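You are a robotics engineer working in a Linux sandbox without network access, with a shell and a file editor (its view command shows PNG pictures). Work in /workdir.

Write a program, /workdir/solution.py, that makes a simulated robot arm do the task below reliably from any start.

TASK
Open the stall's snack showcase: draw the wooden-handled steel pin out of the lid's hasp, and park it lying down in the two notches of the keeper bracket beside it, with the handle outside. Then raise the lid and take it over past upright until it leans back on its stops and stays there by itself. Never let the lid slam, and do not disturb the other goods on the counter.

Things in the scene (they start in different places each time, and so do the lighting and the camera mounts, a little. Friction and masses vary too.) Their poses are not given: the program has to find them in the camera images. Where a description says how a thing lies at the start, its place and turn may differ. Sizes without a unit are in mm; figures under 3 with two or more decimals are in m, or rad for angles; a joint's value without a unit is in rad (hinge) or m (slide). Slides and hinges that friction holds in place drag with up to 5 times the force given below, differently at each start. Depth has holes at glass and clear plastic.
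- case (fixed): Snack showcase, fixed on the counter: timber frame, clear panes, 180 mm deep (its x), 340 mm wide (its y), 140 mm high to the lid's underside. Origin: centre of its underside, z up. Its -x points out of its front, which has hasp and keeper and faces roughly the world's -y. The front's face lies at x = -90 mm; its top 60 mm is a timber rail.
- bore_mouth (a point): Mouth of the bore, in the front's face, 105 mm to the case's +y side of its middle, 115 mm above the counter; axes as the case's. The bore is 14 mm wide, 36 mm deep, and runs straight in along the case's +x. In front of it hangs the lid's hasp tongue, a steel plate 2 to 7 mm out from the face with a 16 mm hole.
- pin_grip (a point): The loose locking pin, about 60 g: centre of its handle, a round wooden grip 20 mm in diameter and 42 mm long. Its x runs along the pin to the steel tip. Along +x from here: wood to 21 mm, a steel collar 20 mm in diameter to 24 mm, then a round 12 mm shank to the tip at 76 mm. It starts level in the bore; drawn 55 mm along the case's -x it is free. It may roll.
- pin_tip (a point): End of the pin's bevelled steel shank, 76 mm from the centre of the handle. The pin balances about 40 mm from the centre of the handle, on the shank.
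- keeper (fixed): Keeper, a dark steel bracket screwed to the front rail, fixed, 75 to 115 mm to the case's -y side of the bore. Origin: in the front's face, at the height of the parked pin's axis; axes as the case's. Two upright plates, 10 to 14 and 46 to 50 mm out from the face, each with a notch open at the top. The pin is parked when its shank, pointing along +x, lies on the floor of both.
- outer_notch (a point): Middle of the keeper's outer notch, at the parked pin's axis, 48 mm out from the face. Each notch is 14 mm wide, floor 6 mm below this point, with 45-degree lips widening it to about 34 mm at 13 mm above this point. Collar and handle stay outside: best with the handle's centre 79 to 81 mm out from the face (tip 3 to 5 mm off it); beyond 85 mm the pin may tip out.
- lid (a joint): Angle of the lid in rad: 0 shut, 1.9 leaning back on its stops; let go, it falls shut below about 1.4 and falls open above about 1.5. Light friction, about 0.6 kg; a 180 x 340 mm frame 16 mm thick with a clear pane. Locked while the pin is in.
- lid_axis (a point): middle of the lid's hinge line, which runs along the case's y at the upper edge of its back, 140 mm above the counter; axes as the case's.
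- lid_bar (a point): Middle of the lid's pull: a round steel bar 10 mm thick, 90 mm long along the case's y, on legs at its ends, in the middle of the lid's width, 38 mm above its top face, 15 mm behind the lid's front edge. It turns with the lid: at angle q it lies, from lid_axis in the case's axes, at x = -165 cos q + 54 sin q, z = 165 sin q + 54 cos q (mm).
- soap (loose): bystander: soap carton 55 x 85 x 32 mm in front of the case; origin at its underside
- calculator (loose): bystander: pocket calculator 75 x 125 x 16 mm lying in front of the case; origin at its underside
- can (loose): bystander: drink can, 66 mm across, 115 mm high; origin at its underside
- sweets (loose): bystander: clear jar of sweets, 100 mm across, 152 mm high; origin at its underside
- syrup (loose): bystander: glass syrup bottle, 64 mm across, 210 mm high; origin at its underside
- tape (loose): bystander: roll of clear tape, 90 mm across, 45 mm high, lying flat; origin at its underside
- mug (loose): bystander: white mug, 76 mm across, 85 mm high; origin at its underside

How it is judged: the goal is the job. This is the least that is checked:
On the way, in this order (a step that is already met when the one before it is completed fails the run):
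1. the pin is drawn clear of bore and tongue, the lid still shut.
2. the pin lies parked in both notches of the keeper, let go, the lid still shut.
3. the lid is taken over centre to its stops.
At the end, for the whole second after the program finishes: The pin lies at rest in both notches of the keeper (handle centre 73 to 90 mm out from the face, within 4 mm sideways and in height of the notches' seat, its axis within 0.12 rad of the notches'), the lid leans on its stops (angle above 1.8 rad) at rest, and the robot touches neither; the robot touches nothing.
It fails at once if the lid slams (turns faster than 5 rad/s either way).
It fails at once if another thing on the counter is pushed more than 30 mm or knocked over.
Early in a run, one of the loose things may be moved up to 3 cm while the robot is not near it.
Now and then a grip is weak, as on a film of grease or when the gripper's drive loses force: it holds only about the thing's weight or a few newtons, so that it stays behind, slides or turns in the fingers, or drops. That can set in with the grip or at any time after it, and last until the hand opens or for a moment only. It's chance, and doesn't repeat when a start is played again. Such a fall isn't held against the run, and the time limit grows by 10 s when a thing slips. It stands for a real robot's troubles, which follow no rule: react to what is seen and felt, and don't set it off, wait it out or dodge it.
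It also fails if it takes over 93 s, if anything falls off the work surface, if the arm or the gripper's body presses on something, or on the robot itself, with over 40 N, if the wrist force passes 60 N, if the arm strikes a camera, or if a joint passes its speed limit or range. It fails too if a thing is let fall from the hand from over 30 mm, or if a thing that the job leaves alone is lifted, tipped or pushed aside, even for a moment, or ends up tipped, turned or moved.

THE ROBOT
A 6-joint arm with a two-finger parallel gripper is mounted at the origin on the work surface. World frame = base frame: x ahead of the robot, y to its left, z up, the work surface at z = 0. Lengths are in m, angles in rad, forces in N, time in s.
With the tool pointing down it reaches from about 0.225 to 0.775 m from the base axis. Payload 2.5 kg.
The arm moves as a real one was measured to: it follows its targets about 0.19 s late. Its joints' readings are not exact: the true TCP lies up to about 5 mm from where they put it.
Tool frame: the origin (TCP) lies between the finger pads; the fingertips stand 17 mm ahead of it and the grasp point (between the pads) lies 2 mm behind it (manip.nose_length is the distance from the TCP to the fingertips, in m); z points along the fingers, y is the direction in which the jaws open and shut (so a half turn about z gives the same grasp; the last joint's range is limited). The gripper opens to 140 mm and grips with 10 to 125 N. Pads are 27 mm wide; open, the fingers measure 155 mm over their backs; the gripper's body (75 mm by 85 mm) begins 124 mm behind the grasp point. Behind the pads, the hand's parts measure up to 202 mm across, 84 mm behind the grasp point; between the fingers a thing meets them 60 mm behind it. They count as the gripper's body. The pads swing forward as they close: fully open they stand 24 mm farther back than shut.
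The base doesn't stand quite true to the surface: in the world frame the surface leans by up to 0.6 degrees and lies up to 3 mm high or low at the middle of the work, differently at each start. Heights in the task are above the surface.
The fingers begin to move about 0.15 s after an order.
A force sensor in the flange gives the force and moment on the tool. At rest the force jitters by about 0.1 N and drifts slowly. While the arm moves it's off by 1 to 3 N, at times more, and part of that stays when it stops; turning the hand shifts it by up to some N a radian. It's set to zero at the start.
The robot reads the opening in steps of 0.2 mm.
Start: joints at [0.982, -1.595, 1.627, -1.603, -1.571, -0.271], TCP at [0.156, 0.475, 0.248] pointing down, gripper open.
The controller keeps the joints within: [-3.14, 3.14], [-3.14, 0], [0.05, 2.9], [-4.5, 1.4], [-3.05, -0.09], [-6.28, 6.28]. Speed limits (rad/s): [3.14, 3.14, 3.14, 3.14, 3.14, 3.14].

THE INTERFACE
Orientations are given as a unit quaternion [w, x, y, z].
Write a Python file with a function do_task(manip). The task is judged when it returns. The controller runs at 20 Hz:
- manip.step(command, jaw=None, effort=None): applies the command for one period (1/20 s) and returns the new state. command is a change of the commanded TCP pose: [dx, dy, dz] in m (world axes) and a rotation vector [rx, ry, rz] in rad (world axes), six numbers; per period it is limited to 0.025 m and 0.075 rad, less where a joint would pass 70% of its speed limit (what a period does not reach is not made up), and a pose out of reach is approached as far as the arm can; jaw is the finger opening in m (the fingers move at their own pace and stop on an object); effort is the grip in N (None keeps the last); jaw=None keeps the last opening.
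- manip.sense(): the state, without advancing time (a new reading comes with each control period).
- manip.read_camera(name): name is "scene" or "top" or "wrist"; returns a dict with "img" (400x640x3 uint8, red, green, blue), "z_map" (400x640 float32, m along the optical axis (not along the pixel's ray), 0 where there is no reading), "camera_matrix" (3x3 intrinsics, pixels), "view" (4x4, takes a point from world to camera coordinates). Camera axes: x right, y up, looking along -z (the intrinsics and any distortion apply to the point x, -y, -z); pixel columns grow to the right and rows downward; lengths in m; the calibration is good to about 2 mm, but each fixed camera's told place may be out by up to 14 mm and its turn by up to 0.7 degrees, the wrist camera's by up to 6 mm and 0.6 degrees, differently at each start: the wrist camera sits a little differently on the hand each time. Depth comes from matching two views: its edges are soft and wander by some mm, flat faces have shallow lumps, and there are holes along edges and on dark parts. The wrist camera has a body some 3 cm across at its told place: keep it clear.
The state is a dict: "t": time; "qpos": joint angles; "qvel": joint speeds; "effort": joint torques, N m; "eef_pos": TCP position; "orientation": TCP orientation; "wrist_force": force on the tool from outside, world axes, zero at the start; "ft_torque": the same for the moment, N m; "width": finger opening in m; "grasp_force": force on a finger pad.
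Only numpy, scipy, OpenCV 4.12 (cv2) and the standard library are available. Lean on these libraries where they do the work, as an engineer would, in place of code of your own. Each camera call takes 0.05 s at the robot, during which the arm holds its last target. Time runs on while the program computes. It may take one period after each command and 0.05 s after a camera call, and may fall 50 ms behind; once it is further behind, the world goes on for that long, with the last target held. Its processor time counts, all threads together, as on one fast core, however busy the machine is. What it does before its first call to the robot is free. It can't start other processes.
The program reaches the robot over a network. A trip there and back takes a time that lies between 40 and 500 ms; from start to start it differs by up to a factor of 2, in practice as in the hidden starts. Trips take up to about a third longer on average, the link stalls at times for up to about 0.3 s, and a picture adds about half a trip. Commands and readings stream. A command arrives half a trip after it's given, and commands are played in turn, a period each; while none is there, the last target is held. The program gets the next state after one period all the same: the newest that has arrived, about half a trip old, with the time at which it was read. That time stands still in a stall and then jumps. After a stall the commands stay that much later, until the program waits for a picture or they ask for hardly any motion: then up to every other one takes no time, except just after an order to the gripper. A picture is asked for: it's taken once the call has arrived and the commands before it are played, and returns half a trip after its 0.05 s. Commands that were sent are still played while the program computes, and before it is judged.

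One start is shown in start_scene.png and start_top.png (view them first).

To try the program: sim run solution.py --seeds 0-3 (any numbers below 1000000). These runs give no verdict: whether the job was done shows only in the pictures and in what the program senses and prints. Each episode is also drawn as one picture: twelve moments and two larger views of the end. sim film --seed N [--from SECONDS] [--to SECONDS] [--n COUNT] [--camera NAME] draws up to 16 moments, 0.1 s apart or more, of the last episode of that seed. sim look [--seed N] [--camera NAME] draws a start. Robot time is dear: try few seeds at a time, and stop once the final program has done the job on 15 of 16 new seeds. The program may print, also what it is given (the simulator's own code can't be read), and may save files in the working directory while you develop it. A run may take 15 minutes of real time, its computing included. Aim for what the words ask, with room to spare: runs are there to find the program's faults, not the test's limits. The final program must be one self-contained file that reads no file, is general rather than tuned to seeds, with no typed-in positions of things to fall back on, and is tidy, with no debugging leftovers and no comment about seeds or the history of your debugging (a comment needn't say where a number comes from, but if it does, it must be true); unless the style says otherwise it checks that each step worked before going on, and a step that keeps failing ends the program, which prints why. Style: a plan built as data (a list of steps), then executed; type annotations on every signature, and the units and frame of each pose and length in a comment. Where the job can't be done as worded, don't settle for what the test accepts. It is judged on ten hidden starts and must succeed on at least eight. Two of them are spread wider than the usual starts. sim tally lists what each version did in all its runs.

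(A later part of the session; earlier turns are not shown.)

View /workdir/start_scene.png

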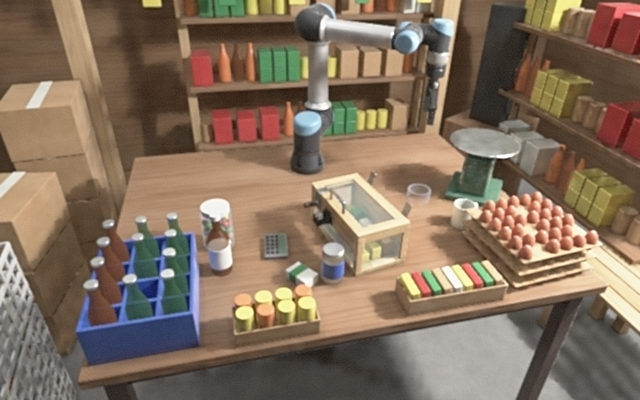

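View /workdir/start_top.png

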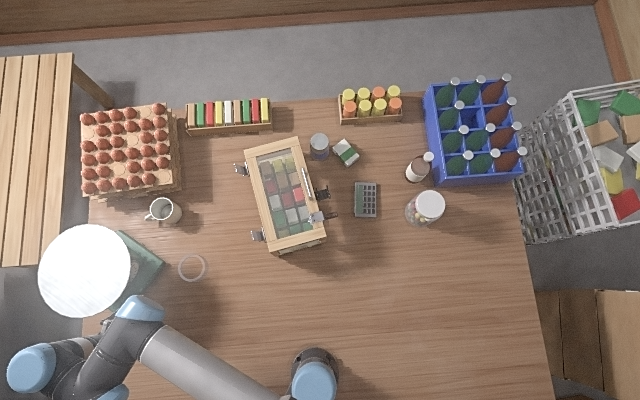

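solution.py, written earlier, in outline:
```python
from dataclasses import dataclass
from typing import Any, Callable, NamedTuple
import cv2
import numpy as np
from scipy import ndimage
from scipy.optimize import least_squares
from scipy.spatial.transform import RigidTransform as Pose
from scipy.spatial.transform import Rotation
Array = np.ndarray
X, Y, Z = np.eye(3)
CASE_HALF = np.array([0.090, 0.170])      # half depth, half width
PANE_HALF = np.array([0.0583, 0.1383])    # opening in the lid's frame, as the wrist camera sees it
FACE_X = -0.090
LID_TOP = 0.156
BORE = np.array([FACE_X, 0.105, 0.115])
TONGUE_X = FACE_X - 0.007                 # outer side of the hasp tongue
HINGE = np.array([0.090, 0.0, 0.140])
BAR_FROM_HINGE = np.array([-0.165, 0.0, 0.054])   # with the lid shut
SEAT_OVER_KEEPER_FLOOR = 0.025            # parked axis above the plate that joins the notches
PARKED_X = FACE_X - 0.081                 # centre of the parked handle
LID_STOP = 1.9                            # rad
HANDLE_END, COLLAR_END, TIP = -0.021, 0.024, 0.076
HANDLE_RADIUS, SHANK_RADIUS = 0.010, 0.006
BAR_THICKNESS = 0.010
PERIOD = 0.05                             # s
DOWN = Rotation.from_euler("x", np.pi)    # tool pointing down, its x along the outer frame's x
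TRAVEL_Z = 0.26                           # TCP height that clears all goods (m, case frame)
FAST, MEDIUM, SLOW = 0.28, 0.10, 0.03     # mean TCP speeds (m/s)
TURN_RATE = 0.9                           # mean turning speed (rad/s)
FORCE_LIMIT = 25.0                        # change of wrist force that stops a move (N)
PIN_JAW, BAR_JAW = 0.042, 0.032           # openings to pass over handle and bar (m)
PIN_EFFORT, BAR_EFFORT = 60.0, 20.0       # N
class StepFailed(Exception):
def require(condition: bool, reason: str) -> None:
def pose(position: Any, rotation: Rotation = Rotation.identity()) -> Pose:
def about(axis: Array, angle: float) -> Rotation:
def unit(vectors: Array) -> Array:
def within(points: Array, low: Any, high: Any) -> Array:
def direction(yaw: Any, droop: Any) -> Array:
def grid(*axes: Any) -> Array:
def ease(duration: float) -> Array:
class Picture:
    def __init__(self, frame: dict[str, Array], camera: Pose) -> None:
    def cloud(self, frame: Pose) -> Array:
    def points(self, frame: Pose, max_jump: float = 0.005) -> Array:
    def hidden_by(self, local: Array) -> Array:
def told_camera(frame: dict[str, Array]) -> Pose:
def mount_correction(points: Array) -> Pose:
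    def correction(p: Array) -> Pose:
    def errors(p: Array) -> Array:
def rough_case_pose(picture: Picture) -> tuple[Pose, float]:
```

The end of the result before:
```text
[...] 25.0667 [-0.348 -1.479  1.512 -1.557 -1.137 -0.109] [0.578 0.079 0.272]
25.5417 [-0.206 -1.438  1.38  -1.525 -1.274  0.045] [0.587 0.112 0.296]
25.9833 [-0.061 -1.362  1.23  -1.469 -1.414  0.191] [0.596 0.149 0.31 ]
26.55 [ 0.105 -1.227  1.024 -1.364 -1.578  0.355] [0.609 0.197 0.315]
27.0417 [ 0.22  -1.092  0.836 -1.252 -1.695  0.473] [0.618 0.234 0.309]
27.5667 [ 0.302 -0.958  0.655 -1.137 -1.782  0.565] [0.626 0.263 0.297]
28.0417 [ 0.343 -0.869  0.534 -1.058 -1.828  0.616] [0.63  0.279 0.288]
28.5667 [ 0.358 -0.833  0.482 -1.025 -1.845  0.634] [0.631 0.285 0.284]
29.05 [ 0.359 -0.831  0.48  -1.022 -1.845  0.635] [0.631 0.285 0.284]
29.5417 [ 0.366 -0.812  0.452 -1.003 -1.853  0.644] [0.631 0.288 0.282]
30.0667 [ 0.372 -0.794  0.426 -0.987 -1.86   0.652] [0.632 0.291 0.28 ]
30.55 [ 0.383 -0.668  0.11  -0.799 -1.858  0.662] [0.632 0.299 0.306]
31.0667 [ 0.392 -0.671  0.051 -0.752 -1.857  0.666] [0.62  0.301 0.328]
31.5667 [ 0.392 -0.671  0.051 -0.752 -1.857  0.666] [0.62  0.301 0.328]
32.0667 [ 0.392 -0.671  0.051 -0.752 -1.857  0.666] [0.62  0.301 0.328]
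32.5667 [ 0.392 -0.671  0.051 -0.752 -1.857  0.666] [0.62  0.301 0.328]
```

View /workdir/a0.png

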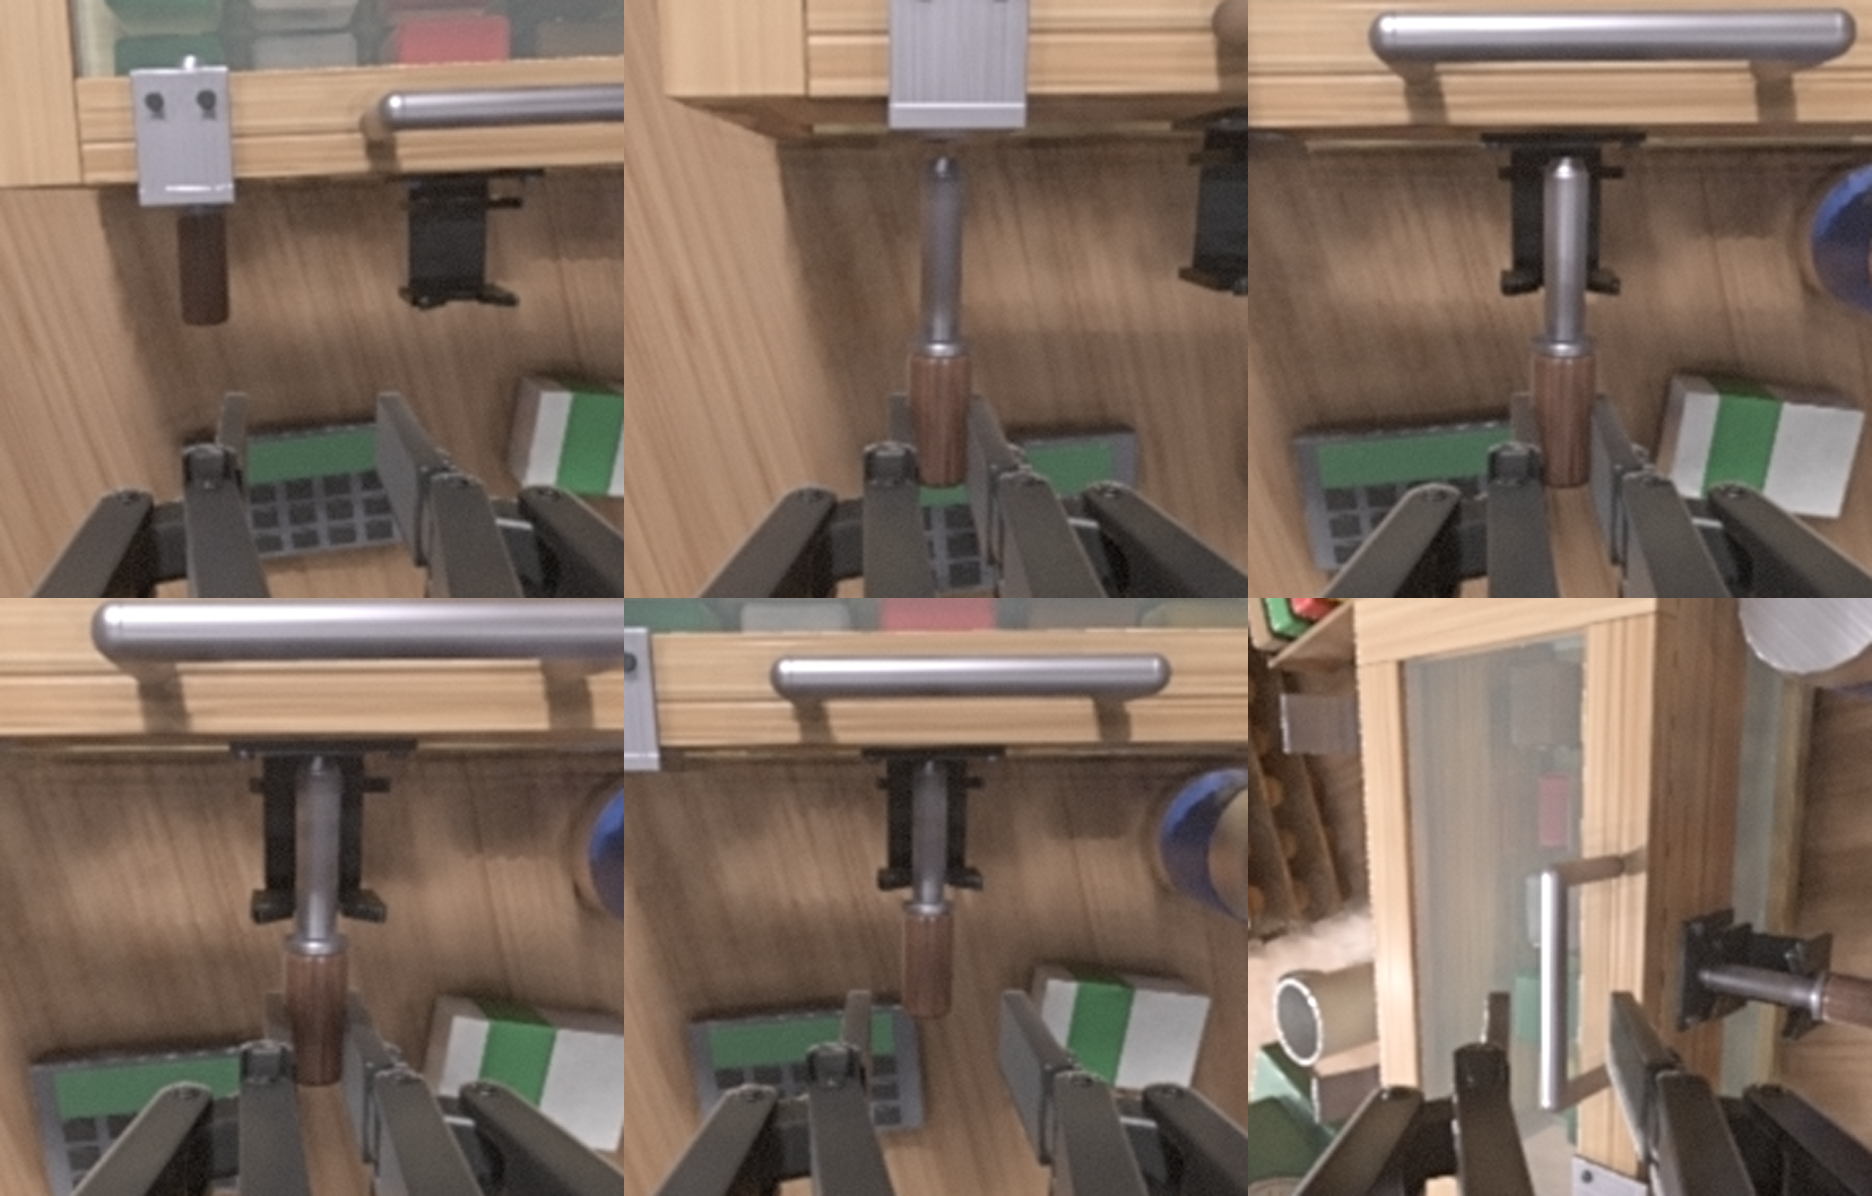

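```bash
cd /workdir; cat > kin.py <<'E'
from solution import *
import pickle
np.set_printoptions(precision=3,suppress=True,linewidth=200)
def fk(q,L):
    T=np.eye(4)
    for t,d,a,al in zip(q,[.1625,0,0,.1333,.0997,L],[0,-.425,-.3922,0,0,0],[np.pi/2,0,0,np.pi/2,-np.pi/2,0]):
        c,s,ca,sa=np.cos(t),np.sin(t),np.cos(al),np.sin(al)
        T=T@np.array([[c,-s*ca,s*sa,a*c],[s,c*ca,-c*sa,a*s],[0,sa,ca,d],[0,0,0,1]])
    return np.diag([-1,-1,1,1])@T
d=pickle.load(open('data/r_1.pkl','rb'));S=[l[2] for l in d['log'][::20]]
r=least_squares(lambda p:np.concatenate([fk(s['qpos'],p[0])[:3,3]-s['eef_pos'] for s in S]),[.3]);L=r.x[0];print(L,abs(r.fun).max())
def arm(T):
    z=T.rotation.apply(Z);p=T.translation-L*z;rr=np.hypot(*p[:2])
    if rr<.134: return 0,0,0
    q1=np.arctan2(p[1],p[0])-np.arcsin(.1333/rr);n=np.array([-np.sin(q1),np.cos(q1),0]);e=np.array([np.cos(q1),np.sin(q1),0])
    w=unit(np.cross(z,n));p4=p-.0997*w;sp=np.hypot(p4@e,p4[2]-.1625)
    return np.arccos(np.clip((sp**2-.425**2-.3922**2)/(2*.425*.3922),-1,1)),-np.arccos(z@n),rr
s=S[-8];print(s['qpos'],arm(pose(s['eef_pos'],Rotation.from_quat(s['orientation'],scalar_first=True))))
def at(q,g,l0=-.9,l1=.15): return pose(HINGE+about(Y,q).apply(BAR_FROM_HINGE),about(Y,np.interp(q,[0,1.9],[l0,l1]))*about(X,-g)*about(Z,-np.pi/2)*DOWN)
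for x in(.45,.55,.63,.70):
  for y,yw in((-.15,.5),(-.15,-.5),(0,0),(.17,-.5),(.17,.5)):
    c=pose((x,y,0),about(Z,np.pi/2+yw));o=[]
    for g in(0,.2,.4,.6):
        a=np.array([arm(c*at(q,g)*pose(-b*Z)) for q,b in[(0,.06),(0,0),(.5,0),(1,0),(1.5,0),(1.9,0),(1.9,.06)]])
        o.append('el %.2f..%.2f q5 %.2f r %.2f'%(a[:,0].min(),a[:,0].max(),a[:,1].max(),a[:,2].min()))
    print(x,y,yw,'r=%.2f'%np.hypot(*(c*at(1.9,0)).translation[:2]),' | '.join(o))
E
python3 kin.py
cat > v.py <<'E'
from solution import *
import pickle
np.set_printoptions(precision=1,suppress=True,linewidth=200)
d=pickle.load(open('data/r_1.pkl','rb'));case=Pose.from_matrix(d['case']);told=Pose.from_matrix(d['told']);mount=Pose.from_matrix(d['mount'])
ims=[]
for i,(y,z) in zip((3,4,5,6,7),((.1054,.1134),(.1052,.1136),(.0056,.1426),(.0055,.1147),(.0055,.1123))):
    f=d['pics'][i][1];pic=Picture(f,told_camera(f)*told.inv()*mount)
    G=grid(np.arange(-.014,.014,.0002)+y,np.arange(-.21,-.08,.0001),[z])[:,[1,0,2]]
    G[:,2]+=0
    c=(pic.camera.inv()*case).apply(G);K=pic.matrix
    im=cv2.remap(pic.rgb[...,::-1].copy(),np.float32(K[0,2]-K[0,0]*c[:,0]/c[:,2]).reshape(140,-1),np.float32(K[1,2]+K[1,1]*c[:,1]/c[:,2]).reshape(140,-1),cv2.INTER_CUBIC)
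    im=cv2.resize((255*(im/255)**.7).astype(np.uint8),None,fx=1,fy=2)
    for k in range(0,1300,50): cv2.line(im,(k,0),(k,40),(0,255,255));cv2.putText(im,str(-210+k//10),(k,52),0,.4,(0,255,255))
    for mj,col in((.007,(0,255,0)),):
      p=pic.points(case,mj);p=p[(abs(p[:,1]-y)<.003)&(abs(p[:,2]-z)<.014)]
      for q in p: cv2.circle(im,(int((q[0]+.21)*1e4),int(270-(q[2]-z)*5e3)),1,col,-1)
    ims.append(im)
cv2.imwrite('a0.png',np.vstack(ims))
E
python3 v.py
```

View /workdir/a0.png

```text
0.32644625407631206 0.0008032953169453405
[-0.348 -1.479  1.512 -1.557 -1.137 -0.109] (np.float64(1.5112681474362686), np.float64(-1.1373668986424899), np.float64(0.5474451817673823))
0.45 -0.15 0.5 r=0.36 el 0.42..1.89 q5 -1.36 r 0.34 | el 0.71..2.02 q5 -1.23 r 0.26 | el 0.96..2.14 q5 -1.10 r 0.20 | el 1.17..2.22 q5 -0.96 r 0.15
0.45 -0.15 -0.5 r=0.54 el 1.17..1.74 q5 -0.95 r 0.47 | el 1.41..1.93 q5 -0.84 r 0.40 | el 1.64..2.11 q5 -0.73 r 0.34 | el 1.86..2.30 q5 -0.61 r 0.29
0.45 0 0 r=0.49 el 1.34..1.63 q5 -1.04 r 0.45 | el 1.57..1.81 q5 -0.93 r 0.39 | el 1.79..1.99 q5 -0.81 r 0.33 | el 2.00..2.16 q5 -0.69 r 0.27
0.45 0.17 -0.5 r=0.64 el 0.66..2.30 q5 -0.74 r 0.31 | el 0.90..2.46 q5 -0.67 r 0.24 | el 1.10..2.60 q5 -0.61 r 0.16 | el 0.00..2.73 q5 0.00 r 0.00
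0.45 0.17 0.5 r=0.49 el 1.25..1.53 q5 -1.07 r 0.48 | el 1.47..1.74 q5 -0.95 r 0.41 | el 1.69..1.93 q5 -0.82 r 0.35 | el 1.90..2.13 q5 -0.69 r 0.30
0.55 -0.15 0.5 r=0.46 el 0.00..1.72 q5 -1.30 r 0.43 | el 0.00..1.88 q5 -1.16 r 0.36 | el 0.55..2.04 q5 -1.01 r 0.30 | el 0.91..2.19 q5 -0.87 r 0.25
0.55 -0.15 -0.5 r=0.64 el 0.79..1.60 q5 -0.85 r 0.56 | el 1.12..1.82 q5 -0.74 r 0.49 | el 1.41..2.05 q5 -0.64 r 0.43 | el 1.65..2.28 q5 -0.54 r 0.37
0.55 0 0 r=0.58 el 1.08..1.39 q5 -0.96 r 0.55 | el 1.37..1.61 q5 -0.84 r 0.49 | el 1.63..1.83 q5 -0.71 r 0.43 | el 1.87..2.05 q5 -0.58 r 0.37
0.55 0.17 -0.5 r=0.73 el 0.00..2.17 q5 -0.68 r 0.40 | el 0.45..2.37 q5 -0.66 r 0.33 | el 0.81..2.54 q5 -0.63 r 0.26 | el 1.07..2.69 q5 -0.69 r 0.20
0.55 0.17 0.5 r=0.57 el 0.83..1.35 q5 -1.03 r 0.56 | el 1.15..1.58 q5 -0.90 r 0.50 | el 1.43..1.80 q5 -0.77 r 0.43 | el 1.69..2.01 q5 -0.63 r 0.37
0.63 -0.15 0.5 r=0.54 el 0.00..1.54 q5 -1.25 r 0.51 | el 0.00..1.73 q5 -1.11 r 0.44 | el 0.00..1.91 q5 -0.96 r 0.38 | el 0.57..2.08 q5 -0.81 r 0.33
0.63 -0.15 -0.5 r=0.72 el 0.02..1.45 q5 -0.79 r 0.63 | el 0.81..1.71 q5 -0.69 r 0.56 | el 1.16..1.95 q5 -0.61 r 0.50 | el 1.45..2.18 q5 -0.54 r 0.43
0.63 0 0 r=0.66 el 0.78..1.14 q5 -0.91 r 0.63 | el 1.16..1.42 q5 -0.79 r 0.57 | el 1.46..1.68 q5 -0.67 r 0.51 | el 1.72..1.93 q5 -0.55 r 0.45
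0.63 0.17 -0.5 r=0.80 el 0.00..2.01 q5 -0.67 r 0.48 | el 0.00..2.21 q5 -0.66 r 0.40 | el 0.40..2.39 q5 -0.71 r 0.34 | el 0.81..2.55 q5 -0.85 r 0.28
0.63 0.17 0.5 r=0.64 el 0.00..1.15 q5 -1.01 r 0.64 | el 0.80..1.42 q5 -0.87 r 0.57 | el 1.18..1.66 q5 -0.74 r 0.49 | el 1.49..1.88 q5 -0.60 r 0.43
0.7 -0.15 0.5 r=0.61 el 0.00..1.35 q5 -1.22 r 0.58 | el 0.00..1.56 q5 -1.07 r 0.51 | el 0.00..1.76 q5 -0.92 r 0.45 | el 0.00..1.94 q5 -0.76 r 0.39
0.7 -0.15 -0.5 r=0.79 el 0.00..1.28 q5 -0.75 r 0.69 | el 0.31..1.57 q5 -0.67 r 0.62 | el 0.89..1.83 q5 -0.61 r 0.56 | el 1.23..2.06 q5 -0.57 r 0.48
0.7 0 0 r=0.73 el 0.32..0.86 q5 -0.88 r 0.70 | el 0.91..1.21 q5 -0.76 r 0.64 | el 1.28..1.51 q5 -0.64 r 0.58 | el 1.57..1.78 q5 -0.54 r 0.52
0.7 0.17 -0.5 r=0.86 el 0.00..1.84 q5 -0.67 r 0.54 | el 0.00..2.04 q5 -0.68 r 0.47 | el 0.00..2.24 q5 -0.76 r 0.40 | el 0.46..2.38 q5 -0.93 r 0.35
0.7 0.17 0.5 r=0.70 el 0.00..0.93 q5 -0.99 r 0.70 | el 0.20..1.24 q5 -0.85 r 0.62 | el 0.89..1.51 q5 -0.72 r 0.55 | el 1.28..1.74 q5 -0.58 r 0.48
```

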